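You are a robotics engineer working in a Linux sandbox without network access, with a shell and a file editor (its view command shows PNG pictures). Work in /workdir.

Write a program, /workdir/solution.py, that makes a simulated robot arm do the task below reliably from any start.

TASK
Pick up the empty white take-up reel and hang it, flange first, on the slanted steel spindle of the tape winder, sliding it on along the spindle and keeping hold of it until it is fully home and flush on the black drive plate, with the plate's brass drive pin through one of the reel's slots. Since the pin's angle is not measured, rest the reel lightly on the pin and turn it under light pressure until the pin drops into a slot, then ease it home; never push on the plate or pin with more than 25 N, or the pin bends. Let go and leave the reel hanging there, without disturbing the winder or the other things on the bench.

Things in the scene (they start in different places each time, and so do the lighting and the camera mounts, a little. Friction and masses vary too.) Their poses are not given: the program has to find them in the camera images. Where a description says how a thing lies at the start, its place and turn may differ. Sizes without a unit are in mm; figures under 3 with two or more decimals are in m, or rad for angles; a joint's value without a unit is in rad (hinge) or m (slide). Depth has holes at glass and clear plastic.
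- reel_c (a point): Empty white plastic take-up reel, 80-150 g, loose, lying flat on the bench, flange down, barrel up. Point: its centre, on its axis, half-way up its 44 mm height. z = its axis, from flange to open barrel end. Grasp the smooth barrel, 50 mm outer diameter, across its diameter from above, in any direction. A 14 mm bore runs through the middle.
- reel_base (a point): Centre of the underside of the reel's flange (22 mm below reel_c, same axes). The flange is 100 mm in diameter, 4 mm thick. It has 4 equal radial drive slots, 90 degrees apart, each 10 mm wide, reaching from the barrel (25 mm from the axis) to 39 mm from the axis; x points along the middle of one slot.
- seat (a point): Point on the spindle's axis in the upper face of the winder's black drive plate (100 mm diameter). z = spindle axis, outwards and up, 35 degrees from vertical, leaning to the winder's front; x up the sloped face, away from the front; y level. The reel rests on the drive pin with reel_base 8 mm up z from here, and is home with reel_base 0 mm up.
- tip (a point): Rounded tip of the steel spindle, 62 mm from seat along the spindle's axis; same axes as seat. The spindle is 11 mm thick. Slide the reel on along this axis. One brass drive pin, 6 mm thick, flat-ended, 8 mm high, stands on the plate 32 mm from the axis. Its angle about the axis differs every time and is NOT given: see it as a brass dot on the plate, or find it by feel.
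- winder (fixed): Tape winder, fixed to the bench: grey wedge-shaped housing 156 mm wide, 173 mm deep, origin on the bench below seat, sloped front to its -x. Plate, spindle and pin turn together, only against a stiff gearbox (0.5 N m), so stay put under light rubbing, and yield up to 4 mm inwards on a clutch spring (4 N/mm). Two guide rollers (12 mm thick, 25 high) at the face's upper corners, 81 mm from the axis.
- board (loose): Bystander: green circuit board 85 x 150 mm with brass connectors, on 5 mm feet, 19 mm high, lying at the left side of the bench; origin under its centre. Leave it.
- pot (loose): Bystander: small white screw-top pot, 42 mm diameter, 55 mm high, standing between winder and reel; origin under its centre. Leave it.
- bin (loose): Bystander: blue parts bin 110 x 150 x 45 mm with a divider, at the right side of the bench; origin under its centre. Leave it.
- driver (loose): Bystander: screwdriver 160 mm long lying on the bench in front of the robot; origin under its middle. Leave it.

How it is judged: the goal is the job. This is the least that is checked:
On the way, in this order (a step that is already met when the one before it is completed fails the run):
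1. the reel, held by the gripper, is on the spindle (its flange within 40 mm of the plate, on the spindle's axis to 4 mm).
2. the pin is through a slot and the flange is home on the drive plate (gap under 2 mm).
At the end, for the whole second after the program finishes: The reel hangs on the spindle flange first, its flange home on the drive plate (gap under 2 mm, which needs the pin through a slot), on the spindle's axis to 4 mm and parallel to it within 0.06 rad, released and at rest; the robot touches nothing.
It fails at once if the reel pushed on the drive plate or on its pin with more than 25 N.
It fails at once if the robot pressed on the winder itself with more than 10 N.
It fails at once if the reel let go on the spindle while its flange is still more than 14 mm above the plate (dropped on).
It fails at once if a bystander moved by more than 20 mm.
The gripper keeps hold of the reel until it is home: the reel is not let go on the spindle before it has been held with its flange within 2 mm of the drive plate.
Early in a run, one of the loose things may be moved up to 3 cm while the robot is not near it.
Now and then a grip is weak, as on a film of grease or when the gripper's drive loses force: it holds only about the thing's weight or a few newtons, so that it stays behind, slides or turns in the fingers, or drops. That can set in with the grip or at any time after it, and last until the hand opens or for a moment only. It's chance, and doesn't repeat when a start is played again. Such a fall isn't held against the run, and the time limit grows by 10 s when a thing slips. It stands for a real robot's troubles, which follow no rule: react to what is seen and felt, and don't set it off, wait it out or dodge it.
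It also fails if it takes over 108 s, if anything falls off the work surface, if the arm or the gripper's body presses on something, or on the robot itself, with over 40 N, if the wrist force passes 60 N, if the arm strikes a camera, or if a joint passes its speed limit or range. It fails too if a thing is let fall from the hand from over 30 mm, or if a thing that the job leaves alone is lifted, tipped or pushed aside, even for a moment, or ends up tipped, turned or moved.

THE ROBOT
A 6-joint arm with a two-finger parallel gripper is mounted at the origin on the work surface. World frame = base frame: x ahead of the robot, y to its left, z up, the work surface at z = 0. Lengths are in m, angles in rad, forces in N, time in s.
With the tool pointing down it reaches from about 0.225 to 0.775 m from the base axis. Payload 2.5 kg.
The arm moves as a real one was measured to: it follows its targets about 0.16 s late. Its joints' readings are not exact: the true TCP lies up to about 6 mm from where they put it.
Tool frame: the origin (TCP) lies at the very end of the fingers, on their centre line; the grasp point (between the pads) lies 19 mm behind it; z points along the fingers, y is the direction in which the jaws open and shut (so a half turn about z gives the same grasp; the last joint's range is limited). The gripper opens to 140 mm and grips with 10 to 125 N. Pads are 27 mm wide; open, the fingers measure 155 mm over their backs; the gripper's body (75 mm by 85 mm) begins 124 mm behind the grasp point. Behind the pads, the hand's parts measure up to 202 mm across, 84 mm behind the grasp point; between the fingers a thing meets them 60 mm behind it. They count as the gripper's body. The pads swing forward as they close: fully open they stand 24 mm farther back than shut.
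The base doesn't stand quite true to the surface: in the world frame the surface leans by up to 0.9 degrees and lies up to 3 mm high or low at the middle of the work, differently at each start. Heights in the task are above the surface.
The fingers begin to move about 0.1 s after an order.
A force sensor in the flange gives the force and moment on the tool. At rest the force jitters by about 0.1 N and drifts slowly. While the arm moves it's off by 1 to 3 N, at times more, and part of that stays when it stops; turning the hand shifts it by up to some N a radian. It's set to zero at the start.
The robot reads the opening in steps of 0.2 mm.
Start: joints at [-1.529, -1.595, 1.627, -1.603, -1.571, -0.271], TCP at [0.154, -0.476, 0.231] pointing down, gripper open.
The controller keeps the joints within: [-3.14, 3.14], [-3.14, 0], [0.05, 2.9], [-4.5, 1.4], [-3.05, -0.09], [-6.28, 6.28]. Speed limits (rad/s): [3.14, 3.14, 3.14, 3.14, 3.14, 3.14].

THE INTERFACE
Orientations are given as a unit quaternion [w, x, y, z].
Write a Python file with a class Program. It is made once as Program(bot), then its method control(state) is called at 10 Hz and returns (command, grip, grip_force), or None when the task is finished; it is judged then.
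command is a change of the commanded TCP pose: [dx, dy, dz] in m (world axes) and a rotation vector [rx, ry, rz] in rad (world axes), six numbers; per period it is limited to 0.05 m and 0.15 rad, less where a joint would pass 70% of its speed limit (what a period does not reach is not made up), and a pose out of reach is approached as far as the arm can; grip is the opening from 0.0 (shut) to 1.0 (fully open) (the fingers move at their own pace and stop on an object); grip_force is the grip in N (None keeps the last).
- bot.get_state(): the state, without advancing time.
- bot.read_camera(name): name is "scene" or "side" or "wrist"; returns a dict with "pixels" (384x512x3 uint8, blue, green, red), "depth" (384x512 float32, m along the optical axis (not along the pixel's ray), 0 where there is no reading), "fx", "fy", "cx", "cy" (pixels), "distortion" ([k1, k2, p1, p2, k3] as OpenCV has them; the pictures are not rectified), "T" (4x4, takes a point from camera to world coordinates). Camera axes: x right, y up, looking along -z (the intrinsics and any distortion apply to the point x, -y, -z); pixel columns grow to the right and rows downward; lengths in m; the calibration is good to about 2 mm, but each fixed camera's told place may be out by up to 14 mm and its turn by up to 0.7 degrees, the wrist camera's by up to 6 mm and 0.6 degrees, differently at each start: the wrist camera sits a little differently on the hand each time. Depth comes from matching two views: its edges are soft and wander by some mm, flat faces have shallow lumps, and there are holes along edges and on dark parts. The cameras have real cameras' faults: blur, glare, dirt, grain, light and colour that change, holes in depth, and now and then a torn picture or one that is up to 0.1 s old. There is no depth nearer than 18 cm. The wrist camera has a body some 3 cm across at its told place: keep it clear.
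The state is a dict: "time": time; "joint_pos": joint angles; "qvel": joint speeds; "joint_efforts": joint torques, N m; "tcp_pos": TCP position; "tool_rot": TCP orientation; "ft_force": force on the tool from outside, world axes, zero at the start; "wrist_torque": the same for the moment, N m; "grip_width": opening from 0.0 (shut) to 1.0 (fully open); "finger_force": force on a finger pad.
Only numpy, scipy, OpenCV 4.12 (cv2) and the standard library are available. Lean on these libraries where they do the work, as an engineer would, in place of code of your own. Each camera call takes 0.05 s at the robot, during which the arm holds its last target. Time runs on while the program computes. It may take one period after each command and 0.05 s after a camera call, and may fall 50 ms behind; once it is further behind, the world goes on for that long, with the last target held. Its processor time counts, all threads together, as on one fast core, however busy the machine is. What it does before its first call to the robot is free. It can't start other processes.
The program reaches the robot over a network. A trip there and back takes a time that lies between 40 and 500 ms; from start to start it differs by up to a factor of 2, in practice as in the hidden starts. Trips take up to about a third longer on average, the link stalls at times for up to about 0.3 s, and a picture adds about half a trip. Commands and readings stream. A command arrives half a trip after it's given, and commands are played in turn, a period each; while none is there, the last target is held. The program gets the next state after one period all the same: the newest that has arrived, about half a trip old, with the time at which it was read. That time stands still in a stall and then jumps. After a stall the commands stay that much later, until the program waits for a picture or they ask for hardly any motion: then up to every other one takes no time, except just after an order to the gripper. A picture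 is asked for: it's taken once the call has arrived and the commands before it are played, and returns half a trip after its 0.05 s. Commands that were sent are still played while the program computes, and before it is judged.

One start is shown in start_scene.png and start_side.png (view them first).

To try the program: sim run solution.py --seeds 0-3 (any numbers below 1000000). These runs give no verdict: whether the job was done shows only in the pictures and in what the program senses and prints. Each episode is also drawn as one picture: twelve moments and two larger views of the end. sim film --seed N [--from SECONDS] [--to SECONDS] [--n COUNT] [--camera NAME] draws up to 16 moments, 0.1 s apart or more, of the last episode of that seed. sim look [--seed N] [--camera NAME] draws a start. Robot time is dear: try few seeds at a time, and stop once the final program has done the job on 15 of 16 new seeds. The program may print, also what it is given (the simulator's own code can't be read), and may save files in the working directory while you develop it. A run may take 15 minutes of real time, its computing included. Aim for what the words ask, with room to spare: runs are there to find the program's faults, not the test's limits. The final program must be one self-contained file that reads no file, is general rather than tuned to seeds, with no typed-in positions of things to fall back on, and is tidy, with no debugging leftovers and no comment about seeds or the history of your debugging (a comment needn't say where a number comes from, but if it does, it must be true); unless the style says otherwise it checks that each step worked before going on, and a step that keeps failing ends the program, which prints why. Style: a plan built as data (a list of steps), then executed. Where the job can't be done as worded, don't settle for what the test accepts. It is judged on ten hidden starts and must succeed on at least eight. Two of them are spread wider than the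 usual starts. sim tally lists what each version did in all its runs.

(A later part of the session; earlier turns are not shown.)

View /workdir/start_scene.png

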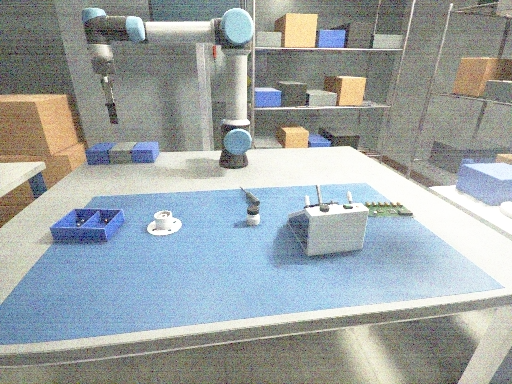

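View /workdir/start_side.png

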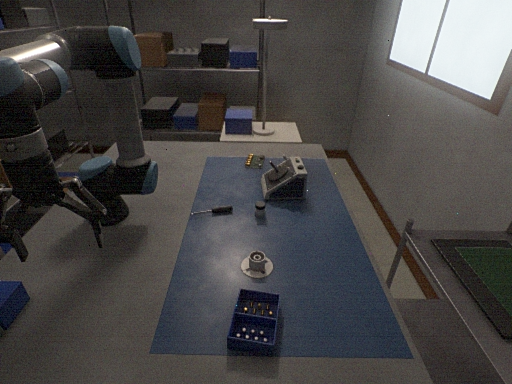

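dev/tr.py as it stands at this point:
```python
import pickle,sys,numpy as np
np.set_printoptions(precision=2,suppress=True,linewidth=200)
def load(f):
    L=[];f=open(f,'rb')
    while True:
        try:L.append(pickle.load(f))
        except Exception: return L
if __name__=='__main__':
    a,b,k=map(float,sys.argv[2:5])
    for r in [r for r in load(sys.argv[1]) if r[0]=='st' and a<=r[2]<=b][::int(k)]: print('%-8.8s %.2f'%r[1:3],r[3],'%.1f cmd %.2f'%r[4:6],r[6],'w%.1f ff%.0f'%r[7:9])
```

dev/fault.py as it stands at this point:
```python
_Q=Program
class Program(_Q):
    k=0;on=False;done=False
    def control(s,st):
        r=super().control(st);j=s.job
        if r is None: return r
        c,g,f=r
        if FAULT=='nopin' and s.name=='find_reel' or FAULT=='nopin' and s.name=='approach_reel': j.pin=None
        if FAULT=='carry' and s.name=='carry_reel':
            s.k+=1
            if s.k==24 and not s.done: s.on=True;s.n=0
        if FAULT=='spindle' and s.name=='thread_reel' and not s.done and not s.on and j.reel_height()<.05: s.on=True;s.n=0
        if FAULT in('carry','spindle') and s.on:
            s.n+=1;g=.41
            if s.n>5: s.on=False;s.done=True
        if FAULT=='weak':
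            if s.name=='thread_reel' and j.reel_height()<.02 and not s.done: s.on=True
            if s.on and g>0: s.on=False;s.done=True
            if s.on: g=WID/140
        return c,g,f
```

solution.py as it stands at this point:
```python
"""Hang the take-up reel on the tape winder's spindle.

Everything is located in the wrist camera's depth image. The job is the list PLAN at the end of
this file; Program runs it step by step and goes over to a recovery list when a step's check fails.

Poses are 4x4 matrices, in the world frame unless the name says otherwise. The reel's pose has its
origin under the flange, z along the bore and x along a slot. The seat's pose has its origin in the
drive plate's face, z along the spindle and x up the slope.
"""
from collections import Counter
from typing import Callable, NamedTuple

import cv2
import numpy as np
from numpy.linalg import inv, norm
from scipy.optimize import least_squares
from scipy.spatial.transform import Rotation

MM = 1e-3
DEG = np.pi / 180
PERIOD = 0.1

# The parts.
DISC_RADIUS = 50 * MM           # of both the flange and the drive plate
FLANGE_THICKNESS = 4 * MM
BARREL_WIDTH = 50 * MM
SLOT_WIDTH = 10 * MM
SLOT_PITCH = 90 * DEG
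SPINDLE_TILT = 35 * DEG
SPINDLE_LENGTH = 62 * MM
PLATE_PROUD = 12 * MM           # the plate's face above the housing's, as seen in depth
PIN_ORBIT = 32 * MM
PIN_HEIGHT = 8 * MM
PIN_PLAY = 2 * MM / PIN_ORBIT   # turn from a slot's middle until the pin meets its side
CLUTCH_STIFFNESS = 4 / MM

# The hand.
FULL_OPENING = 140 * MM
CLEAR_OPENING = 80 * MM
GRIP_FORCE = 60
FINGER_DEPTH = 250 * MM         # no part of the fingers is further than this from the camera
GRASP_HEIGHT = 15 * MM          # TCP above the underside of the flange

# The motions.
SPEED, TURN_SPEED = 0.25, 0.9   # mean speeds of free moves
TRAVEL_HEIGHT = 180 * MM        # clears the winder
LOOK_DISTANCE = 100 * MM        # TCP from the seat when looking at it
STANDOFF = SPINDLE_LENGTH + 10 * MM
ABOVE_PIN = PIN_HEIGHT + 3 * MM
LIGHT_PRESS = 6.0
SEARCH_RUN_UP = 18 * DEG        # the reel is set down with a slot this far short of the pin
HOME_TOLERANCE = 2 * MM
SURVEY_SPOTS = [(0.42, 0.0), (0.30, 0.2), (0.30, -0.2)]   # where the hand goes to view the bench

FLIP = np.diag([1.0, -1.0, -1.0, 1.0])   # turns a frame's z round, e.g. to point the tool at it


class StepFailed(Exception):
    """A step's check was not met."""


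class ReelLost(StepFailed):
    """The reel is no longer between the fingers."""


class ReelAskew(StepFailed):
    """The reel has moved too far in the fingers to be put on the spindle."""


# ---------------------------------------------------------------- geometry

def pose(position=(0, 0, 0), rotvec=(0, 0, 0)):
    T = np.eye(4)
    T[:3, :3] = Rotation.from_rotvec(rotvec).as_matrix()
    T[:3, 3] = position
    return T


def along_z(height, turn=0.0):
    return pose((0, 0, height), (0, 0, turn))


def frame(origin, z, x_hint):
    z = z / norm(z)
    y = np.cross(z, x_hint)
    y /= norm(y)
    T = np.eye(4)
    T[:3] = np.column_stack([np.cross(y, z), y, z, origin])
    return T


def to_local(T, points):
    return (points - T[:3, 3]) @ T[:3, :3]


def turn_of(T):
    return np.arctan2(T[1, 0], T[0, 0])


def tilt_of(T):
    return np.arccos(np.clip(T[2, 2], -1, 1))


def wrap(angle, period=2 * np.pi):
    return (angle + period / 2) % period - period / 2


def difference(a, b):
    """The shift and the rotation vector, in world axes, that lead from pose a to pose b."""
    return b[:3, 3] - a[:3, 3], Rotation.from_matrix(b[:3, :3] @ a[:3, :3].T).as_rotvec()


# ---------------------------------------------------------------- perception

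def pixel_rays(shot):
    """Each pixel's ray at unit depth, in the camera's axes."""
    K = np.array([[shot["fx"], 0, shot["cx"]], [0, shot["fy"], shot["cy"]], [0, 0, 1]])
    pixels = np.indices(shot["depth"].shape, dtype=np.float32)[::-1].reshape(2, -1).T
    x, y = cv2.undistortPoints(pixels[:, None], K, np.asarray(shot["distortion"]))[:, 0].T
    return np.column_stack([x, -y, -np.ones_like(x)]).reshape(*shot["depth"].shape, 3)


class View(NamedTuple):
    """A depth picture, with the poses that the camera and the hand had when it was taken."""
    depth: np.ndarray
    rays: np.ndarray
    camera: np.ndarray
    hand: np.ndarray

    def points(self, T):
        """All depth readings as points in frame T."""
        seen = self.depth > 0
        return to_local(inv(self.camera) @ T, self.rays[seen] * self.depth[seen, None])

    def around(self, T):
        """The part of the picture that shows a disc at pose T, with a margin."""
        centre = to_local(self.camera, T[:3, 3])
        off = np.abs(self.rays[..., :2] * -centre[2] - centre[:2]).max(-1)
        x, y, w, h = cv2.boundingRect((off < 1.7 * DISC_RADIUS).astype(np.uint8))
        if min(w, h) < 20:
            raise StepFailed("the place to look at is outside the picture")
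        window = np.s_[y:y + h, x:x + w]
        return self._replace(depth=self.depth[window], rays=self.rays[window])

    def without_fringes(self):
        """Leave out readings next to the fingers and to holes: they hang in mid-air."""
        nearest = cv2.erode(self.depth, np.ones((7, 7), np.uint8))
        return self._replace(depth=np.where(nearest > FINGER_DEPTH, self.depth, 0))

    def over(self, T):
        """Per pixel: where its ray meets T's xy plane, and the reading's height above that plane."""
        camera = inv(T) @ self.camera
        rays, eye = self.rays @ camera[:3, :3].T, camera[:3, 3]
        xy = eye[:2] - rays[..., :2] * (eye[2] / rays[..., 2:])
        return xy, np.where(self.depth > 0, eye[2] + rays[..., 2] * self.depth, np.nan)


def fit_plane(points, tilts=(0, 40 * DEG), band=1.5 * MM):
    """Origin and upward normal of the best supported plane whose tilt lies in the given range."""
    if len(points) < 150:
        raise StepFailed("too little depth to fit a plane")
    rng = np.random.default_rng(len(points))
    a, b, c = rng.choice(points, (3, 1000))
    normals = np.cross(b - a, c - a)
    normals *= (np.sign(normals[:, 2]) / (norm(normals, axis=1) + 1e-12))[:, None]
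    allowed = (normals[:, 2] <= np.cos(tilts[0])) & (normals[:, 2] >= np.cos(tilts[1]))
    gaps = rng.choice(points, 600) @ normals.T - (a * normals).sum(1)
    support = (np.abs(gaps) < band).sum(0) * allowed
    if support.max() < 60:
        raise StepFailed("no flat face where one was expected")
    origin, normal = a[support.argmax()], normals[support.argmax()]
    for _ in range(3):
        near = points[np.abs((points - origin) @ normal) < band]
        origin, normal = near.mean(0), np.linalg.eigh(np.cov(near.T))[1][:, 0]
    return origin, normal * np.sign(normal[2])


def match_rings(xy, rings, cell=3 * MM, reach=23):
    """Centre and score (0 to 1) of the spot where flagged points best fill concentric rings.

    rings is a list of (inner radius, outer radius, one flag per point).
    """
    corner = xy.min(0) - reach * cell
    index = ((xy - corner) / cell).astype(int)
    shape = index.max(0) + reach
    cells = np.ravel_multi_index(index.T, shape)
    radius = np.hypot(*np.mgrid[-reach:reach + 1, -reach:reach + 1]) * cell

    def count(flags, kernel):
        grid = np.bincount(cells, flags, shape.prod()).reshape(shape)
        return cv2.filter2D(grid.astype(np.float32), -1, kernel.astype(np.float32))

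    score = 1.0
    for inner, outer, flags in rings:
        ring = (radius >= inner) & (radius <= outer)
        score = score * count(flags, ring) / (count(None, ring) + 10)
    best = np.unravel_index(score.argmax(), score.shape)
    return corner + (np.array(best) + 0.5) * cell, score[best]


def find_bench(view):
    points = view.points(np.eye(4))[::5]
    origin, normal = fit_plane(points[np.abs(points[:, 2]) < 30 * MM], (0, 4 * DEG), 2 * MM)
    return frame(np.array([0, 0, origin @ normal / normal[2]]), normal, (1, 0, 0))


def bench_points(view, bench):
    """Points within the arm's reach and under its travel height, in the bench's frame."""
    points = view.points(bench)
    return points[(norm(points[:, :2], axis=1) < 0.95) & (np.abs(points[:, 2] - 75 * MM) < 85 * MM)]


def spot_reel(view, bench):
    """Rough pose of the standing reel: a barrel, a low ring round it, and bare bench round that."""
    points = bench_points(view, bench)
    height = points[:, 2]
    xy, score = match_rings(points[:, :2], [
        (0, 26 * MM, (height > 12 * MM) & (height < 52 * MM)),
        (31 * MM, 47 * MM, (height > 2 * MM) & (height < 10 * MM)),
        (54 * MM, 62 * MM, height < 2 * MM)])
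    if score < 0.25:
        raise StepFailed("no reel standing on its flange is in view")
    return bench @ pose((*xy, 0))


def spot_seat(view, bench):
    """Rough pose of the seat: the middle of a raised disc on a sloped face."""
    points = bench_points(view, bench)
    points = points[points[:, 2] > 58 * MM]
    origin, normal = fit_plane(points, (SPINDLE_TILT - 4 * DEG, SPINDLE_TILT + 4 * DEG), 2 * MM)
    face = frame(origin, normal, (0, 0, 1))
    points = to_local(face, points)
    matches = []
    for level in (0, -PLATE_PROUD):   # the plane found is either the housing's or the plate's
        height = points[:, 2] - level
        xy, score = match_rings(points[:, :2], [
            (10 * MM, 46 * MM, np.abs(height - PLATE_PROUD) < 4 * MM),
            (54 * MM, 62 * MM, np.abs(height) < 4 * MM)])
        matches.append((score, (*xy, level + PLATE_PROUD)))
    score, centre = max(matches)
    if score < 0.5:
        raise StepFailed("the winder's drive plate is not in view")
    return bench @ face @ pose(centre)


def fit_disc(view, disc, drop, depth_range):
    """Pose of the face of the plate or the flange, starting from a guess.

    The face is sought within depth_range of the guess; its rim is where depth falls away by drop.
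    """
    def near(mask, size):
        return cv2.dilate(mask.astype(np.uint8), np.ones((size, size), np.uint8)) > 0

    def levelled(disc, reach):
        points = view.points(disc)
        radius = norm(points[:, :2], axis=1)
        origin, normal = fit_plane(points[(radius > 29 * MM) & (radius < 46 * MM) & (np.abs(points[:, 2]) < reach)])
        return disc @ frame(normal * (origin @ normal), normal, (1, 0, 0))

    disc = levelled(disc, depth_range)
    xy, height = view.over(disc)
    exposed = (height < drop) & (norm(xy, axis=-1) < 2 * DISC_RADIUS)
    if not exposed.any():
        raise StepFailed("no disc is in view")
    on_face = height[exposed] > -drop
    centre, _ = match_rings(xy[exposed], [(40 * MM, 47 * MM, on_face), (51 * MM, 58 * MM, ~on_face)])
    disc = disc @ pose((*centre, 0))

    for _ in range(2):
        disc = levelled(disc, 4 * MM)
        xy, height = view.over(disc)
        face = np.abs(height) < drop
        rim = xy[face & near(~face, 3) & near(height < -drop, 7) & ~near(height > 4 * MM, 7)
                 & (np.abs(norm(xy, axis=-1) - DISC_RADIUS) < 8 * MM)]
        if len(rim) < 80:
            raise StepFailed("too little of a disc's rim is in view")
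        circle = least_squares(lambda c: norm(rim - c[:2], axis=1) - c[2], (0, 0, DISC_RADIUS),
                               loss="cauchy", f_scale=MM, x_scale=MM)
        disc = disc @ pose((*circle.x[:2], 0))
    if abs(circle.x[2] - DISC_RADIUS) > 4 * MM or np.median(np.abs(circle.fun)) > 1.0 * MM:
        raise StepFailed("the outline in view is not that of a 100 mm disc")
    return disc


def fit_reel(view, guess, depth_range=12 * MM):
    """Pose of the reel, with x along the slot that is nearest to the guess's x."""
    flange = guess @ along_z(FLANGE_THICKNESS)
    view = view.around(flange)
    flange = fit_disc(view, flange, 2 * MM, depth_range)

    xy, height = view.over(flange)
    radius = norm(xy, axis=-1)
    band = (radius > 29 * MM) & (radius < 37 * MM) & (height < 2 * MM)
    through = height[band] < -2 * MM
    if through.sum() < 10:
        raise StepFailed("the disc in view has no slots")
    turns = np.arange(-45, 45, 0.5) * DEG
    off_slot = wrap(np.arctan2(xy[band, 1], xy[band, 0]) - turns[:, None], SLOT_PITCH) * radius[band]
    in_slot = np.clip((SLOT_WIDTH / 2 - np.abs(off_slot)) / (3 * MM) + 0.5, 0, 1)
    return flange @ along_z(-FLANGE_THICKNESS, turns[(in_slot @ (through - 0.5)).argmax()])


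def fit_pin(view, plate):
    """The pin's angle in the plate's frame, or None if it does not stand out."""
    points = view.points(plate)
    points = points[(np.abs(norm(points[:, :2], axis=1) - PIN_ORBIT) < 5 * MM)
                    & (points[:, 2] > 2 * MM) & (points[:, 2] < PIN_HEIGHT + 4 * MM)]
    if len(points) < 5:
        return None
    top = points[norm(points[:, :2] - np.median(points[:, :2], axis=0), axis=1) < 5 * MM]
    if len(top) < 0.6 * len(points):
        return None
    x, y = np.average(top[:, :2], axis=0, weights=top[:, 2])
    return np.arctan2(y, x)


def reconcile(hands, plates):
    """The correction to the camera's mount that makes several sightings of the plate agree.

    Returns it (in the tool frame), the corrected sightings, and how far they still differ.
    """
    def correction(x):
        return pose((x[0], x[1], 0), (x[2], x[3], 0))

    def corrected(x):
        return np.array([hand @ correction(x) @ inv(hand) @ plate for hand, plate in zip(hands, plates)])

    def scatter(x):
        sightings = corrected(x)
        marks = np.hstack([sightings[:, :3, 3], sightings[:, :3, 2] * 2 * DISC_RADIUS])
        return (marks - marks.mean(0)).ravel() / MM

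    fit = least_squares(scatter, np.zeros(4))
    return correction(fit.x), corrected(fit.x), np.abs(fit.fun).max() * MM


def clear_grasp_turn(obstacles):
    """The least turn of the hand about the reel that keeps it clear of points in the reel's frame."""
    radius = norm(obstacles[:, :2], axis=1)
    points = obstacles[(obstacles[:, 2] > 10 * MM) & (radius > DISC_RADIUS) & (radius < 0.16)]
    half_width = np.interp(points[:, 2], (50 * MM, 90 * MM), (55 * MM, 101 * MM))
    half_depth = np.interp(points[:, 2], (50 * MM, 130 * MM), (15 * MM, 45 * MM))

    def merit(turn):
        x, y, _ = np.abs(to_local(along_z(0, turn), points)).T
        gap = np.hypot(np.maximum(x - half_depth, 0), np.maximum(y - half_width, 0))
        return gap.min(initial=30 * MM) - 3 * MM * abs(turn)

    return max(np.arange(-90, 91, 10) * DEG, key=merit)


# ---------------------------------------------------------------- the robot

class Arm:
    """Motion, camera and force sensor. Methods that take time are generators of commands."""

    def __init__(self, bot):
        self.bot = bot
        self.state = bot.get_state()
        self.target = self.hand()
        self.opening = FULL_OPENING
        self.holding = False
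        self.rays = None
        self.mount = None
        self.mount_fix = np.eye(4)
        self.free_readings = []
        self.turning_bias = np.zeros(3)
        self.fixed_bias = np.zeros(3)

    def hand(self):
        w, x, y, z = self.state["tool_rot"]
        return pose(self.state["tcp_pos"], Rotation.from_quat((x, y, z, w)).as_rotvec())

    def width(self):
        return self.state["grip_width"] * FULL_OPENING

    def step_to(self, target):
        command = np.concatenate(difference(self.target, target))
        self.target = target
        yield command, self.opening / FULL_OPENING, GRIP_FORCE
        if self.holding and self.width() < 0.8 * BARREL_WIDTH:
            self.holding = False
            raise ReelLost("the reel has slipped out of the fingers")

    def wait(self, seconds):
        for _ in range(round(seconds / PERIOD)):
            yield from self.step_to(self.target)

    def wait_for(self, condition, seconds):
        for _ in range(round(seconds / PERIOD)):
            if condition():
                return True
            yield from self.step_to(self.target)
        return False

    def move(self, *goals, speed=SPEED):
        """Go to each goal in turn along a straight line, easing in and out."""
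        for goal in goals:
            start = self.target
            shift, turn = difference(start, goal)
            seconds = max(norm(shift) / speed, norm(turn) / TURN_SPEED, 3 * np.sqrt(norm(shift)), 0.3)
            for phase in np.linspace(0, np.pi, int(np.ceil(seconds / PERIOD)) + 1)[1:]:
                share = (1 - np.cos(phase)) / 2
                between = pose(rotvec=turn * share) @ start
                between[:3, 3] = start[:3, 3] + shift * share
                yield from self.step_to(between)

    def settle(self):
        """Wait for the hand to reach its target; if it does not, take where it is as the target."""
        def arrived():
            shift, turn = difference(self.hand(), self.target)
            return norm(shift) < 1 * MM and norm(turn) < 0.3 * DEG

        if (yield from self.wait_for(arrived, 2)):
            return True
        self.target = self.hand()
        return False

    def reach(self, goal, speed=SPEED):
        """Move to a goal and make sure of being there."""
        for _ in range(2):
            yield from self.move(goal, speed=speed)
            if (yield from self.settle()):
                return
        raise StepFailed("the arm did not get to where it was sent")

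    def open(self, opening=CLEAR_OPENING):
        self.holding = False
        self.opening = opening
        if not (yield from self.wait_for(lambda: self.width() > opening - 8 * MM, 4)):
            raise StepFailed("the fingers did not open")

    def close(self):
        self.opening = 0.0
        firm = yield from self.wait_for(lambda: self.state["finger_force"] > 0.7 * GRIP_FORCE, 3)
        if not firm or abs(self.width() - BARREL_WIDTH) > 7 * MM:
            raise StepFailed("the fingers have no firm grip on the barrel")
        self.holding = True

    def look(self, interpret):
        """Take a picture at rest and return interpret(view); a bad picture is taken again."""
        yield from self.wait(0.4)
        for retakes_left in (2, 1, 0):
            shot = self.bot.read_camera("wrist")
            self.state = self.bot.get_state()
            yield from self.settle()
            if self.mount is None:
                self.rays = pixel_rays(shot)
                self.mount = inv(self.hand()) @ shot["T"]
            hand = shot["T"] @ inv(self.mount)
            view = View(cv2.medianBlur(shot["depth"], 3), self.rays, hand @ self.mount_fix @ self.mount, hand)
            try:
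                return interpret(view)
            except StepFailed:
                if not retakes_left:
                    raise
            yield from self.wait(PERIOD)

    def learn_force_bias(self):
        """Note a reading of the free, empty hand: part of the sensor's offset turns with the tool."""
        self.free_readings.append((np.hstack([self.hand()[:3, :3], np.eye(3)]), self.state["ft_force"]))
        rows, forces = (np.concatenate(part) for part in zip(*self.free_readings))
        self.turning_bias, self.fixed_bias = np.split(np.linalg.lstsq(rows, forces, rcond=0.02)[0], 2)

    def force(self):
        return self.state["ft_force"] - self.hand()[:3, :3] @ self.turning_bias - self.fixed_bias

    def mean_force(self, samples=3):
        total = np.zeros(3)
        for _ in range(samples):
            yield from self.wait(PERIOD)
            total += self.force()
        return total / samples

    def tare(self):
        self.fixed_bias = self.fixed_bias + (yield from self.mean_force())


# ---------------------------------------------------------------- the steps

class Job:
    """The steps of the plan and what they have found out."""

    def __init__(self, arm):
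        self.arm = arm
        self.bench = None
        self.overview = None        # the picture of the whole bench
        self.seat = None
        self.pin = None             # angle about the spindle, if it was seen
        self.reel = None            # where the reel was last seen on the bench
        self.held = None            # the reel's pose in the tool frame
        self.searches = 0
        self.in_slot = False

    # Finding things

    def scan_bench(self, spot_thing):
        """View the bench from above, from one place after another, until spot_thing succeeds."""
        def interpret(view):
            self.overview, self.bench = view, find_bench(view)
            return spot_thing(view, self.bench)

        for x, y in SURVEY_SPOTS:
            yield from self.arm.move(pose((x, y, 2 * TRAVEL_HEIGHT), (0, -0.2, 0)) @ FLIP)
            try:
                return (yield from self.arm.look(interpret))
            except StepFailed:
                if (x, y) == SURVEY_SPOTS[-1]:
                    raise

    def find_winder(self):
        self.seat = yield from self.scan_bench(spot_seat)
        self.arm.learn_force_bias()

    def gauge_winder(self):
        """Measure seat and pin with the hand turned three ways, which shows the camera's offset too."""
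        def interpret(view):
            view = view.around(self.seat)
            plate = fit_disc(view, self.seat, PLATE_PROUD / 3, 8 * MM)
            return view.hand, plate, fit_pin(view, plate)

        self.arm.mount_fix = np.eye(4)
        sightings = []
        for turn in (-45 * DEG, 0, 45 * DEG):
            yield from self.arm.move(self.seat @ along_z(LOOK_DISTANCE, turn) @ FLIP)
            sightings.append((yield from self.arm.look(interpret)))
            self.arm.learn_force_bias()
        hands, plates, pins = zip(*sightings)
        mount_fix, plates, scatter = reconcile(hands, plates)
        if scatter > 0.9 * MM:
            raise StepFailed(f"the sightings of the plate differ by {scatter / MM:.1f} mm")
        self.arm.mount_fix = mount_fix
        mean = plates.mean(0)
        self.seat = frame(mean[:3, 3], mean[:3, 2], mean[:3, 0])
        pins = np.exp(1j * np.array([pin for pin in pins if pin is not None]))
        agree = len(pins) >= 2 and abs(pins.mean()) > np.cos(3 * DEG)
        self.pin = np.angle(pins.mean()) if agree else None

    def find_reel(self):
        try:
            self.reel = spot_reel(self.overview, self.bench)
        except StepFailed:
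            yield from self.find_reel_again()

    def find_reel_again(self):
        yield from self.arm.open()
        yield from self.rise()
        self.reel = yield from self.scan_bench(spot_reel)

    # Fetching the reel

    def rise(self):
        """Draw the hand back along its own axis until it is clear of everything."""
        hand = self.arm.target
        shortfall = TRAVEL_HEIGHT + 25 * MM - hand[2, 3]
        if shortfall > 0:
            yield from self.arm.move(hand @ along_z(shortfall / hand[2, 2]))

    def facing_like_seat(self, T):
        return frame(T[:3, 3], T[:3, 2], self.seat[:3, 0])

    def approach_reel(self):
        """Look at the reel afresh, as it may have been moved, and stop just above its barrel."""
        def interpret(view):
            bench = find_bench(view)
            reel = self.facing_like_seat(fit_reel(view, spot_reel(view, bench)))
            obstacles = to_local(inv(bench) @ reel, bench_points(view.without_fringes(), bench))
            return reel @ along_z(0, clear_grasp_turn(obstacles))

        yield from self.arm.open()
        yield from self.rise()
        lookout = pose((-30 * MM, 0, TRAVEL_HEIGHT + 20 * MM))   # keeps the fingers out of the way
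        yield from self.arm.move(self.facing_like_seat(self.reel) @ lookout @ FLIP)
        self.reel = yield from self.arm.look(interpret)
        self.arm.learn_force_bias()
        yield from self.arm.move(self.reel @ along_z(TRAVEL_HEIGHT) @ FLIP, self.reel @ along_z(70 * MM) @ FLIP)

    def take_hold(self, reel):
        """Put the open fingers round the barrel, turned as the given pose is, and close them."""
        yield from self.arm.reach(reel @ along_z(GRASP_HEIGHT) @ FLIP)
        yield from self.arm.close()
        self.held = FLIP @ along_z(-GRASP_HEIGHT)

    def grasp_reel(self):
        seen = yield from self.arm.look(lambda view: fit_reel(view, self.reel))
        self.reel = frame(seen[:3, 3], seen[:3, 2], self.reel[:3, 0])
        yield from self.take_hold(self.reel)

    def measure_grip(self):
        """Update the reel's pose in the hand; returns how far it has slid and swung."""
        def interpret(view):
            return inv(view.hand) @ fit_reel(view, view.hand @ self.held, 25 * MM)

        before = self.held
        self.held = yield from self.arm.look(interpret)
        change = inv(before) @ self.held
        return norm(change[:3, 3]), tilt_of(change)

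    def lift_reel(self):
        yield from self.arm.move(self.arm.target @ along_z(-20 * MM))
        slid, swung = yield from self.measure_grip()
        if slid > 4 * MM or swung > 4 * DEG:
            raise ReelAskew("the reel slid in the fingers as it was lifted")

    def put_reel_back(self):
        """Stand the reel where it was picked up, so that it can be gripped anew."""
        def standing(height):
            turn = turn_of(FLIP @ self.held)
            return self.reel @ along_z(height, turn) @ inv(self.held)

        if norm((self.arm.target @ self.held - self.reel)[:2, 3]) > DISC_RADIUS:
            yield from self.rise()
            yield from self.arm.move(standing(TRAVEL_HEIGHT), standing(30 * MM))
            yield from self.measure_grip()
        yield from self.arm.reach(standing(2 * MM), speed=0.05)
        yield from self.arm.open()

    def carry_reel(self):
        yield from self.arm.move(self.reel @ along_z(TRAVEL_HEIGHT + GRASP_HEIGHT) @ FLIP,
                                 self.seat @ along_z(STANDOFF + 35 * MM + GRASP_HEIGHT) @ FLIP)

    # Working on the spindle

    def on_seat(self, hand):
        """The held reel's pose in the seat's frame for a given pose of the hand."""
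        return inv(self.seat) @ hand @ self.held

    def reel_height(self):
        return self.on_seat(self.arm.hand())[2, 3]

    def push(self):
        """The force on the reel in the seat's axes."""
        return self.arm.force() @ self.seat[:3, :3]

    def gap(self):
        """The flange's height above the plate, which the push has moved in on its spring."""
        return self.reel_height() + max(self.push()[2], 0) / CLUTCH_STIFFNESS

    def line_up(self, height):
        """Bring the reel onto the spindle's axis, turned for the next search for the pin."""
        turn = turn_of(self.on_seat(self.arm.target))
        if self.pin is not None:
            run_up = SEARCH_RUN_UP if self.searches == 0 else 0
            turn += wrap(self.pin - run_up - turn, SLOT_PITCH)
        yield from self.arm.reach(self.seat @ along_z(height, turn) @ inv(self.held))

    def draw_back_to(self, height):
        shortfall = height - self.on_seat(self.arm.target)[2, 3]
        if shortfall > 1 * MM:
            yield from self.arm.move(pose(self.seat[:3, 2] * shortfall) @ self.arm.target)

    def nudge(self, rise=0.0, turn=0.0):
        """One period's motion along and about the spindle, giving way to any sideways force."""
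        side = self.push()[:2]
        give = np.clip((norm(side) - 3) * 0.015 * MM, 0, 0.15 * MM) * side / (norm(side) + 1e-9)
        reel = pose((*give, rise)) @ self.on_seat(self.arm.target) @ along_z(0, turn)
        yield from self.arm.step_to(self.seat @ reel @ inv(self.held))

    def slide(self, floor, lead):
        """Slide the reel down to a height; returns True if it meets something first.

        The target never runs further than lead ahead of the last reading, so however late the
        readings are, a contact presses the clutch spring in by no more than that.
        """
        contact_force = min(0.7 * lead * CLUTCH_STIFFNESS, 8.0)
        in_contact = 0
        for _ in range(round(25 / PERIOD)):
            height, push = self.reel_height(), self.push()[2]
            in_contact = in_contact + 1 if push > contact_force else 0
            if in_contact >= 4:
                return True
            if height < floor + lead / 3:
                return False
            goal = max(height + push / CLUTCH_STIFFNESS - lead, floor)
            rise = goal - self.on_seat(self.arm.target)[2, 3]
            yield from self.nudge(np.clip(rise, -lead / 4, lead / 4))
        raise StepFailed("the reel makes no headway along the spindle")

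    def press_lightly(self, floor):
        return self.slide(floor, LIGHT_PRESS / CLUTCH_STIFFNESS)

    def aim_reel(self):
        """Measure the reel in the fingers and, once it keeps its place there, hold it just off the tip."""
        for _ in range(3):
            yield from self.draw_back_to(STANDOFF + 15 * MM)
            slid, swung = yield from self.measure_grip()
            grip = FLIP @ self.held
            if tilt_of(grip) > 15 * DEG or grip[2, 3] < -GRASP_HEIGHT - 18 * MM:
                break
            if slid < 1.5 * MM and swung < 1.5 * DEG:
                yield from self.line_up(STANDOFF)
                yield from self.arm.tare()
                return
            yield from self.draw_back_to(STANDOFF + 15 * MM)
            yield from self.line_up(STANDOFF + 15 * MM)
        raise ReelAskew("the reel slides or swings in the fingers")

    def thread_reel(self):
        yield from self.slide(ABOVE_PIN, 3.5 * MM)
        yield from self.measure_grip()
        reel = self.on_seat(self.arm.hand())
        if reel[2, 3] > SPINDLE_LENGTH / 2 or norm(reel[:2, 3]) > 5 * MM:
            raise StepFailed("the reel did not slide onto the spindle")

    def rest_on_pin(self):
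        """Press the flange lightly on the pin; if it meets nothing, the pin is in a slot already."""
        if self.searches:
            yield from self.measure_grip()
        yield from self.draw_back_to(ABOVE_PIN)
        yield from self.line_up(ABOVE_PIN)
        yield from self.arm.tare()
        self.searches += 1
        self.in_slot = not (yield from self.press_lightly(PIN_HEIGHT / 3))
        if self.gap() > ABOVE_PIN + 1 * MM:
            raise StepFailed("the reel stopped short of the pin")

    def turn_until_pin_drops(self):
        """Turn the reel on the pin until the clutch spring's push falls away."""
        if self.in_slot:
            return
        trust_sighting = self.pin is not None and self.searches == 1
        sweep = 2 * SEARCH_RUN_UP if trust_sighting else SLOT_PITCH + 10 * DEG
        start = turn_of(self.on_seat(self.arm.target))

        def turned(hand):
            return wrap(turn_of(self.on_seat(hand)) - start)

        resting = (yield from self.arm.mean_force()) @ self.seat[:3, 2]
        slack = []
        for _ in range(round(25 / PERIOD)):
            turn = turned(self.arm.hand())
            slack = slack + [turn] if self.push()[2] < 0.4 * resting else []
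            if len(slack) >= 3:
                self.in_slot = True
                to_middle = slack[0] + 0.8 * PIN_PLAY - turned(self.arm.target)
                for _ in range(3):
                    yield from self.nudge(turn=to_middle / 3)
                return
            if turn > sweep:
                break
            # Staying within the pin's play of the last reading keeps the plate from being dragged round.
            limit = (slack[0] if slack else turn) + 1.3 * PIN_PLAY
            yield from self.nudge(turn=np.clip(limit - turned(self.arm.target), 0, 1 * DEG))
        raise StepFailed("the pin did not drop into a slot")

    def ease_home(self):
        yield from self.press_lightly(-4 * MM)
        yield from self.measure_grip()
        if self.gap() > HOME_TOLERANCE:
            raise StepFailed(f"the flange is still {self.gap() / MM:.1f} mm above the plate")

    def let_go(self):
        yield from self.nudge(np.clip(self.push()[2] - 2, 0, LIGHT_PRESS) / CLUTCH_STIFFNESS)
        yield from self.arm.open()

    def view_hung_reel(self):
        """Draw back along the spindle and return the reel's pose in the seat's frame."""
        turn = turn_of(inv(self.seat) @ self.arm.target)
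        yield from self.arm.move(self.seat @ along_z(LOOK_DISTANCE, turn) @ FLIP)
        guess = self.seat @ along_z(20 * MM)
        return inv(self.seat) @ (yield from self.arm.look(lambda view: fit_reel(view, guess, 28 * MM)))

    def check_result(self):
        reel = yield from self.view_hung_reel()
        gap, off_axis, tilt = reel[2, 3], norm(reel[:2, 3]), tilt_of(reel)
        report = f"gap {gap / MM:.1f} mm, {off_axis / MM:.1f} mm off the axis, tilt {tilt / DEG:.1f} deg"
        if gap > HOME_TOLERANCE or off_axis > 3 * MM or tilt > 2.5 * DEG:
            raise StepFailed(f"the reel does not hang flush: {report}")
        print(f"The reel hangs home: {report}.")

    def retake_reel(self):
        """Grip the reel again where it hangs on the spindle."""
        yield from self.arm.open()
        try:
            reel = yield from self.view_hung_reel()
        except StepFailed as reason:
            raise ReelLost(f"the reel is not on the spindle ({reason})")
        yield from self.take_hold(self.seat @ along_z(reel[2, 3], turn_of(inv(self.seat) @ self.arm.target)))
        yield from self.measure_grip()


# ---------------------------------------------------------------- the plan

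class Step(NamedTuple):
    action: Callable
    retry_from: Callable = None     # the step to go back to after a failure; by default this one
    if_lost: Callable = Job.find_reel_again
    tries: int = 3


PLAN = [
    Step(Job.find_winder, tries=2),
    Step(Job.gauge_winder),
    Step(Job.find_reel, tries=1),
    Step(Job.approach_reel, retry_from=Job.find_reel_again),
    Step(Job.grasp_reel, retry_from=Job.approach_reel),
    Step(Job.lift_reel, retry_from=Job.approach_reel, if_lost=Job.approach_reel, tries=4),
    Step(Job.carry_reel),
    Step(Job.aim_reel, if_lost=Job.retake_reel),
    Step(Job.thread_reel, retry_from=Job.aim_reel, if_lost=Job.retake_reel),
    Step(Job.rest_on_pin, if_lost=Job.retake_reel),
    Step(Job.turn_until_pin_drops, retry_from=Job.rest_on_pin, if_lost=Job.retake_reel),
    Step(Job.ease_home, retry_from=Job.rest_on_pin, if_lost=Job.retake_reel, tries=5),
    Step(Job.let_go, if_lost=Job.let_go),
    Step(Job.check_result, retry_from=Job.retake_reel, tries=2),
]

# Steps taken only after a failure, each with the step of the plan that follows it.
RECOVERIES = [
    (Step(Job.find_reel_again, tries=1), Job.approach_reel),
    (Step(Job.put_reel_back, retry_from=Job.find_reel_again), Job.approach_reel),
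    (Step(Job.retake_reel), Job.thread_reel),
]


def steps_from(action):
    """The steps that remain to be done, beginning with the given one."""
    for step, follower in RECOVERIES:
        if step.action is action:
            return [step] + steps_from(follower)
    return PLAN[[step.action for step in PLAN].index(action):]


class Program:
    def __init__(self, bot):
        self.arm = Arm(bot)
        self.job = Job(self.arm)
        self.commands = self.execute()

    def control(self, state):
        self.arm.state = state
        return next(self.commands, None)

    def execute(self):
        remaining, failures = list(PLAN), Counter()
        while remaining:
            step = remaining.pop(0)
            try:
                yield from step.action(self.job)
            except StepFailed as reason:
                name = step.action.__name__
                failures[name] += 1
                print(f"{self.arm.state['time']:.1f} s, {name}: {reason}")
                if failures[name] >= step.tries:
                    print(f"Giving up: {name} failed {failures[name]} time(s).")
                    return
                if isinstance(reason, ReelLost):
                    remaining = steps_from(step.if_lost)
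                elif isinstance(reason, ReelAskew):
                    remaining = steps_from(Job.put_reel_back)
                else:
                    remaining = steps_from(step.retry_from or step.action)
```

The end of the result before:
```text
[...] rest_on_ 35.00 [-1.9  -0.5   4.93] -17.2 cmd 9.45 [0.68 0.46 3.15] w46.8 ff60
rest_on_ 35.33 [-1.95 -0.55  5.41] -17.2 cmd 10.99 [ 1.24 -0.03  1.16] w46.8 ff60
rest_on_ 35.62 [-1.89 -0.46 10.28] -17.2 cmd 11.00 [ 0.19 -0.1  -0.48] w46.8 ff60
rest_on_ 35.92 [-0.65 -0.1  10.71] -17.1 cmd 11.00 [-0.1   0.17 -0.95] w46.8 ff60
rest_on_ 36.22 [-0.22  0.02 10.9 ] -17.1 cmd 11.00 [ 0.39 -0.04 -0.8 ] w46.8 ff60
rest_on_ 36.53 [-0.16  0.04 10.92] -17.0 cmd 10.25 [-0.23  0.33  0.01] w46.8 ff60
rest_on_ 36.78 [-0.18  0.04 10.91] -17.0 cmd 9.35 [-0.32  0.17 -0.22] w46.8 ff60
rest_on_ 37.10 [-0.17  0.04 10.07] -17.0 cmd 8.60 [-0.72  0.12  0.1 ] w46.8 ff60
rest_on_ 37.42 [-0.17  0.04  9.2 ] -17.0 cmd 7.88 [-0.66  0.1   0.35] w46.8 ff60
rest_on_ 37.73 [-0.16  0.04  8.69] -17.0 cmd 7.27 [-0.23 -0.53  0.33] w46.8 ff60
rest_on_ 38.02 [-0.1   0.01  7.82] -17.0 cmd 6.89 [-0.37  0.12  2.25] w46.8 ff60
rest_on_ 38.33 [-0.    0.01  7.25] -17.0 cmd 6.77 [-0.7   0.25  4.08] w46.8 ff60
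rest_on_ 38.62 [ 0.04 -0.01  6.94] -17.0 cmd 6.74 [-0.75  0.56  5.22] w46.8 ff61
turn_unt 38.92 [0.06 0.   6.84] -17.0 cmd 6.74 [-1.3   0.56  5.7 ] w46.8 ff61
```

```bash
cd /workdir; python3 - <<'E'
s=open('solution.py').read()
def rep(a,b):
    global s
    assert s.count(a)==1,a
    s=s.replace(a,b)
rep("GRIP_FORCE = 60\n","GRIP_OPENING = 30 * MM          # squeezes the barrel, but cannot clamp the spindle\nGRIP_FORCE = 60\n")
rep("self.opening = 0.0","self.opening = GRIP_OPENING")
rep('''turn_of(inv(self.seat) @ self.arm.target)))
        yield from self.measure_grip()
''','''turn_of(inv(self.seat) @ self.arm.target)))
''')
rep('''        slack = []
''','''        if resting < LIGHT_PRESS / 2:
            raise StepFailed("the pressure on the pin has faded")
        slack = []      # the turns at which the latest readings without pressure were taken
''')
open('solution.py','w').write(s)
E
sed -i 's/s.k==24/s.k==6/' dev/fault.py
for p in "carry 5" "weak 2"; do set -- $p; (cat solution.py dev/hooks.py; echo "FAULT='$1';WID=50.55"; cat dev/fault.py) > dev/f_$1.py; echo == $1; sim run dev/f_$1.py --seeds $2; done
```

```text
== carry
seed 5: ran (63.08 s, 0.62 s of it while the program computed)
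  peaks (forces smoothed over 0.04 s; joint_speed as a share of its limit): {'wrist_N': 6.47, 'joint_speed': 0.43}
  printed:
    data/run_216207610.pkl
     9.2 gauge_winder seat [ 585.6  -199.07   90.64] yaw -7 pin 179.9 fix [-4.65 -2.75] [ 0.05 -0.03]
     17.1 grasp_reel reel [676.47 107.97   2.87] yaw -6 w 46.8 ff 60
     18.5 lift_reel held [  0.52  -0.33 -15.36] [ 0.36 -0.21] 14.0 
    20.1 s, carry_reel: the reel has slipped out of the fingers
     30.8 grasp_reel reel [678.64 110.74   2.94] yaw -6 w 47.2 ff 60
     32.1 lift_reel held [  0.51  -0.38 -15.39] [0.34 0.01] 11.5 
     37.8 aim_reel held [  0.26  -0.3  -15.77] [ 0.35 -0.09] 17.0 
     49.1 thread_reel at [-0.05 -0.21 10.94] pinoff -17.6 F [-0.33  0.    0.32]
     52.0 rest_on_pin held [  0.52  -0.43 -15.75] [ 0.41 -0.15] 17.5 at [-0.01 -0.07  7.11] pinoff -18.0 F [-0.82  1.15  5.  ]
     55.1 turn_until_pin_drops at [-0.17  0.02  6.87] pinoff -0.0 F [-0.05  0.44 -0.78]
     59.2 ease_home held [  0.35  -0.26 -15.76] [ 0.65 -0.14] 17.0 at [-0.11  0.17 -0.68] pinoff -0.5 F [-0.78 -0.08  5.48]
    The reel hangs home: gap -0.4 mm, 1.4 mm off the axis, tilt 0.1 deg.
seed 5 drawn, picture: /workdir/pics/film_21_5.png
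1 run
== weak
seed 2: ran (48.24 s, 0.22 s of it while the program computed)
  peaks (forces smoothed over 0.04 s; joint_speed as a share of its limit): {'wrist_N': 7.99, 'joint_speed': 0.44}
  printed:
    data/run_216289118.pkl
     9.3 gauge_winder seat [608.74 168.3   95.74] yaw -12 pin 56.9 fix [ 4.06 -2.55] [ 0.12 -0.25]
     16.8 grasp_reel reel [576.17 -61.3    0.78] yaw -11 w 47.8 ff 60
     18.2 lift_reel held [  0.26  -0.24 -15.21] [ 0.27 -0.1 ] 13.5 
     23.4 aim_reel held [  0.62  -0.25 -15.18] [ 0.33 -0.06] 13.0 
     34.5 thread_reel at [-0.63 -0.26 10.85] pinoff -17.6 F [-0.35 -0.18 -0.35]
     37.6 rest_on_pin held [  0.12  -0.28 -15.25] [ 0.22 -0.05] 13.5 at [0.02 0.07 7.02] pinoff -18.0 F [-0.41 -0.25  5.2 ]
     40.2 turn_until_pin_drops at [-0.23 -0.04  6.75] pinoff -2.1 F [ 0.38 -0.21 -0.22]
     44.4 ease_home held [ -0.12  -0.21 -15.24] [ 0.53 -0.05] 12.5 at [-0.21 -0.05 -0.58] pinoff -3.1 F [-1.02 -0.13  5.5 ]
    The reel hangs home: gap -0.3 mm, 1.2 mm off the axis, tilt 0.2 deg.
seed 2 drawn, picture: /workdir/pics/film_22_2.png
1 run
```

```bash
cd /workdir; sed -i 's/s.on and g>0:/s.on and g>0.4:/' dev/fault.py
(cat solution.py dev/hooks.py; echo "FAULT='weak';WID=50.6"; cat dev/fault.py) > dev/f_weak.py; sim run dev/f_weak.py --seeds 2; python3 dev/tr.py $(ls -t data/run_* | head -1) 32 70 5
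```

```text
seed 2: ran (48.78 s, 0.6 s of it while the program computed)
  peaks (forces smoothed over 0.04 s; joint_speed as a share of its limit): {'wrist_N': 7.92, 'joint_speed': 0.45}
  printed:
    data/run_216359647.pkl
     9.2 gauge_winder seat [608.85 168.43  95.79] yaw -12 pin 56.5 fix [ 4.14 -2.7 ] [ 0.11 -0.27]
     16.8 grasp_reel reel [576.58 -61.32   0.75] yaw -11 w 47.8 ff 59
     18.2 lift_reel held [ -0.07  -0.   -15.18] [0.3  0.01] 13.5 
     23.4 aim_reel held [ -0.01  -0.2  -15.13] [0.38 0.01] 13.0 
     33.8 thread_reel at [-0.14  0.17 11.38] pinoff -18.0 F [ 0.19 -0.15  0.14]
     38.2 rest_on_pin held [  0.14  -0.05 -14.66] [ 0.51 -0.06] 13.0 at [-0.06  0.05  5.65] pinoff -18.0 F [-0.87 -1.45  4.55]
     40.9 turn_until_pin_drops at [-0.2  -0.05  5.23] pinoff -2.1 F [ 0.12  0.34 -0.63]
     44.9 ease_home held [ -0.21   0.04 -14.34] [ 0.95 -0.06] 11.0 at [-0.29 -0.05 -0.59] pinoff -4.1 F [-0.8  -0.02  5.69]
    The reel hangs home: gap -0.4 mm, 1.6 mm off the axis, tilt 0.1 deg.
seed 2 drawn, picture: /workdir/pics/film_23_2.png
1 run
thread_r 32.08 [-0.2  -0.03 17.26] 38.5 cmd 13.52 [-0.66 -0.02 -0.95] w47.8 ff60
thread_r 32.58 [-0.19 -0.03 14.06] 38.5 cmd 11.00 [-0.58 -0.45 -0.21] w50.6 ff5
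thread_r 33.08 [-0.22 -0.03 11.22] 38.5 cmd 11.00 [-0.05 -0.19 -0.23] w50.6 ff5
rest_on_ 34.13 [-0.15  0.16 11.38] 38.5 cmd 11.00 [-0.16 -0.23 -0.3 ] w50.6 ff5
rest_on_ 34.63 [-0.22 -0.02 10.92] 38.5 cmd 9.87 [ 0.03  0.42 -0.14] w50.6 ff5
rest_on_ 35.13 [-0.19 -0.04  9.91] 38.5 cmd 8.38 [-0.22 -0.2  -0.23] w50.6 ff5
rest_on_ 35.62 [-0.21 -0.03  8.47] 38.5 cmd 6.77 [ 0.1  -0.1  -0.82] w50.6 ff5
rest_on_ 36.13 [-0.04  0.04  6.99] 38.5 cmd 6.52 [-0.8  -0.44  4.09] w50.6 ff5
rest_on_ 36.62 [-0.03  0.05  6.63] 38.5 cmd 6.27 [-1.22 -0.68  4.55] w50.6 ff5
rest_on_ 37.13 [-0.03  0.05  6.35] 38.5 cmd 5.94 [-0.42 -0.46  4.35] w50.6 ff5
rest_on_ 37.59 [-0.04  0.05  6.05] 38.5 cmd 5.61 [-0.83 -0.71  4.24] w50.6 ff5
rest_on_ 38.14 [-0.05  0.04  5.7 ] 38.5 cmd 5.32 [-0.91 -0.57  4.49] w50.6 ff5
turn_unt 38.62 [-0.02  0.07  5.44] 38.5 cmd 5.32 [-0.53 -0.72  4.25] w50.6 ff5
turn_unt 39.13 [ 0.05 -0.03  5.43] 40.2 cmd 5.32 [-0.24 -0.99  3.74] w50.6 ff5
turn_unt 39.63 [ 0.05 -0.03  5.41] 44.6 cmd 5.32 [-0.46 -1.2   3.48] w50.6 ff5
turn_unt 40.14 [ 0.04 -0.06  5.4 ] 48.9 cmd 5.32 [-0.23 -1.61  3.11] w50.6 ff5
turn_unt 40.64 [-0.21 -0.04  5.23] 53.3 cmd 5.32 [-0.07  0.31 -0.07] w50.6 ff5
ease_hom 41.12 [-0.2  -0.03  5.24] 55.7 cmd 4.20 [-0.05 -0.04 -0.64] w50.6 ff5
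ease_hom 41.64 [-0.21 -0.04  4.23] 54.4 cmd 2.69 [-0.04 -0.16 -0.16] w50.6 ff5
ease_hom 42.12 [-0.21 -0.04  2.81] 54.4 cmd 1.40 [0.14 0.04 0.38] w50.6 ff5
ease_hom 42.62 [-0.06  0.02  1.49] 54.4 cmd 0.32 [ 0.36 -0.07  1.32] w50.6 ff5
ease_hom 43.11 [-0.07  0.03  0.49] 54.4 cmd -0.58 [-0.09  0.05  1.7 ] w50.6 ff5
ease_hom 43.62 [-0.01  0.12 -0.37] 54.4 cmd -0.96 [0.14 0.38 3.65] w50.6 ff5
ease_hom 44.12 [ 0.04  0.12 -0.82] 54.4 cmd -1.07 [-0.45 -0.07  5.01] w50.6 ff5
let_go   45.14 [-0.3  -0.05 -0.59] 52.4 cmd 0.18 [-0.7  -0.19  5.33] w50.6 ff5
check_re 45.64 [-0.32 -0.16  0.18] 52.4 cmd 10.17 [ 0.86 -0.23  0.56] w80.1 ff0
check_re 46.15 [-0.48 -0.24  9.59] 52.4 cmd 75.66 [ 1.14 -0.11 -0.05] w80.1 ff0
check_re 46.64 [ 0.08  0.05 70.68] 52.4 cmd 85.66 [ 0.45 -0.14 -0.52] w80.1 ff0
```

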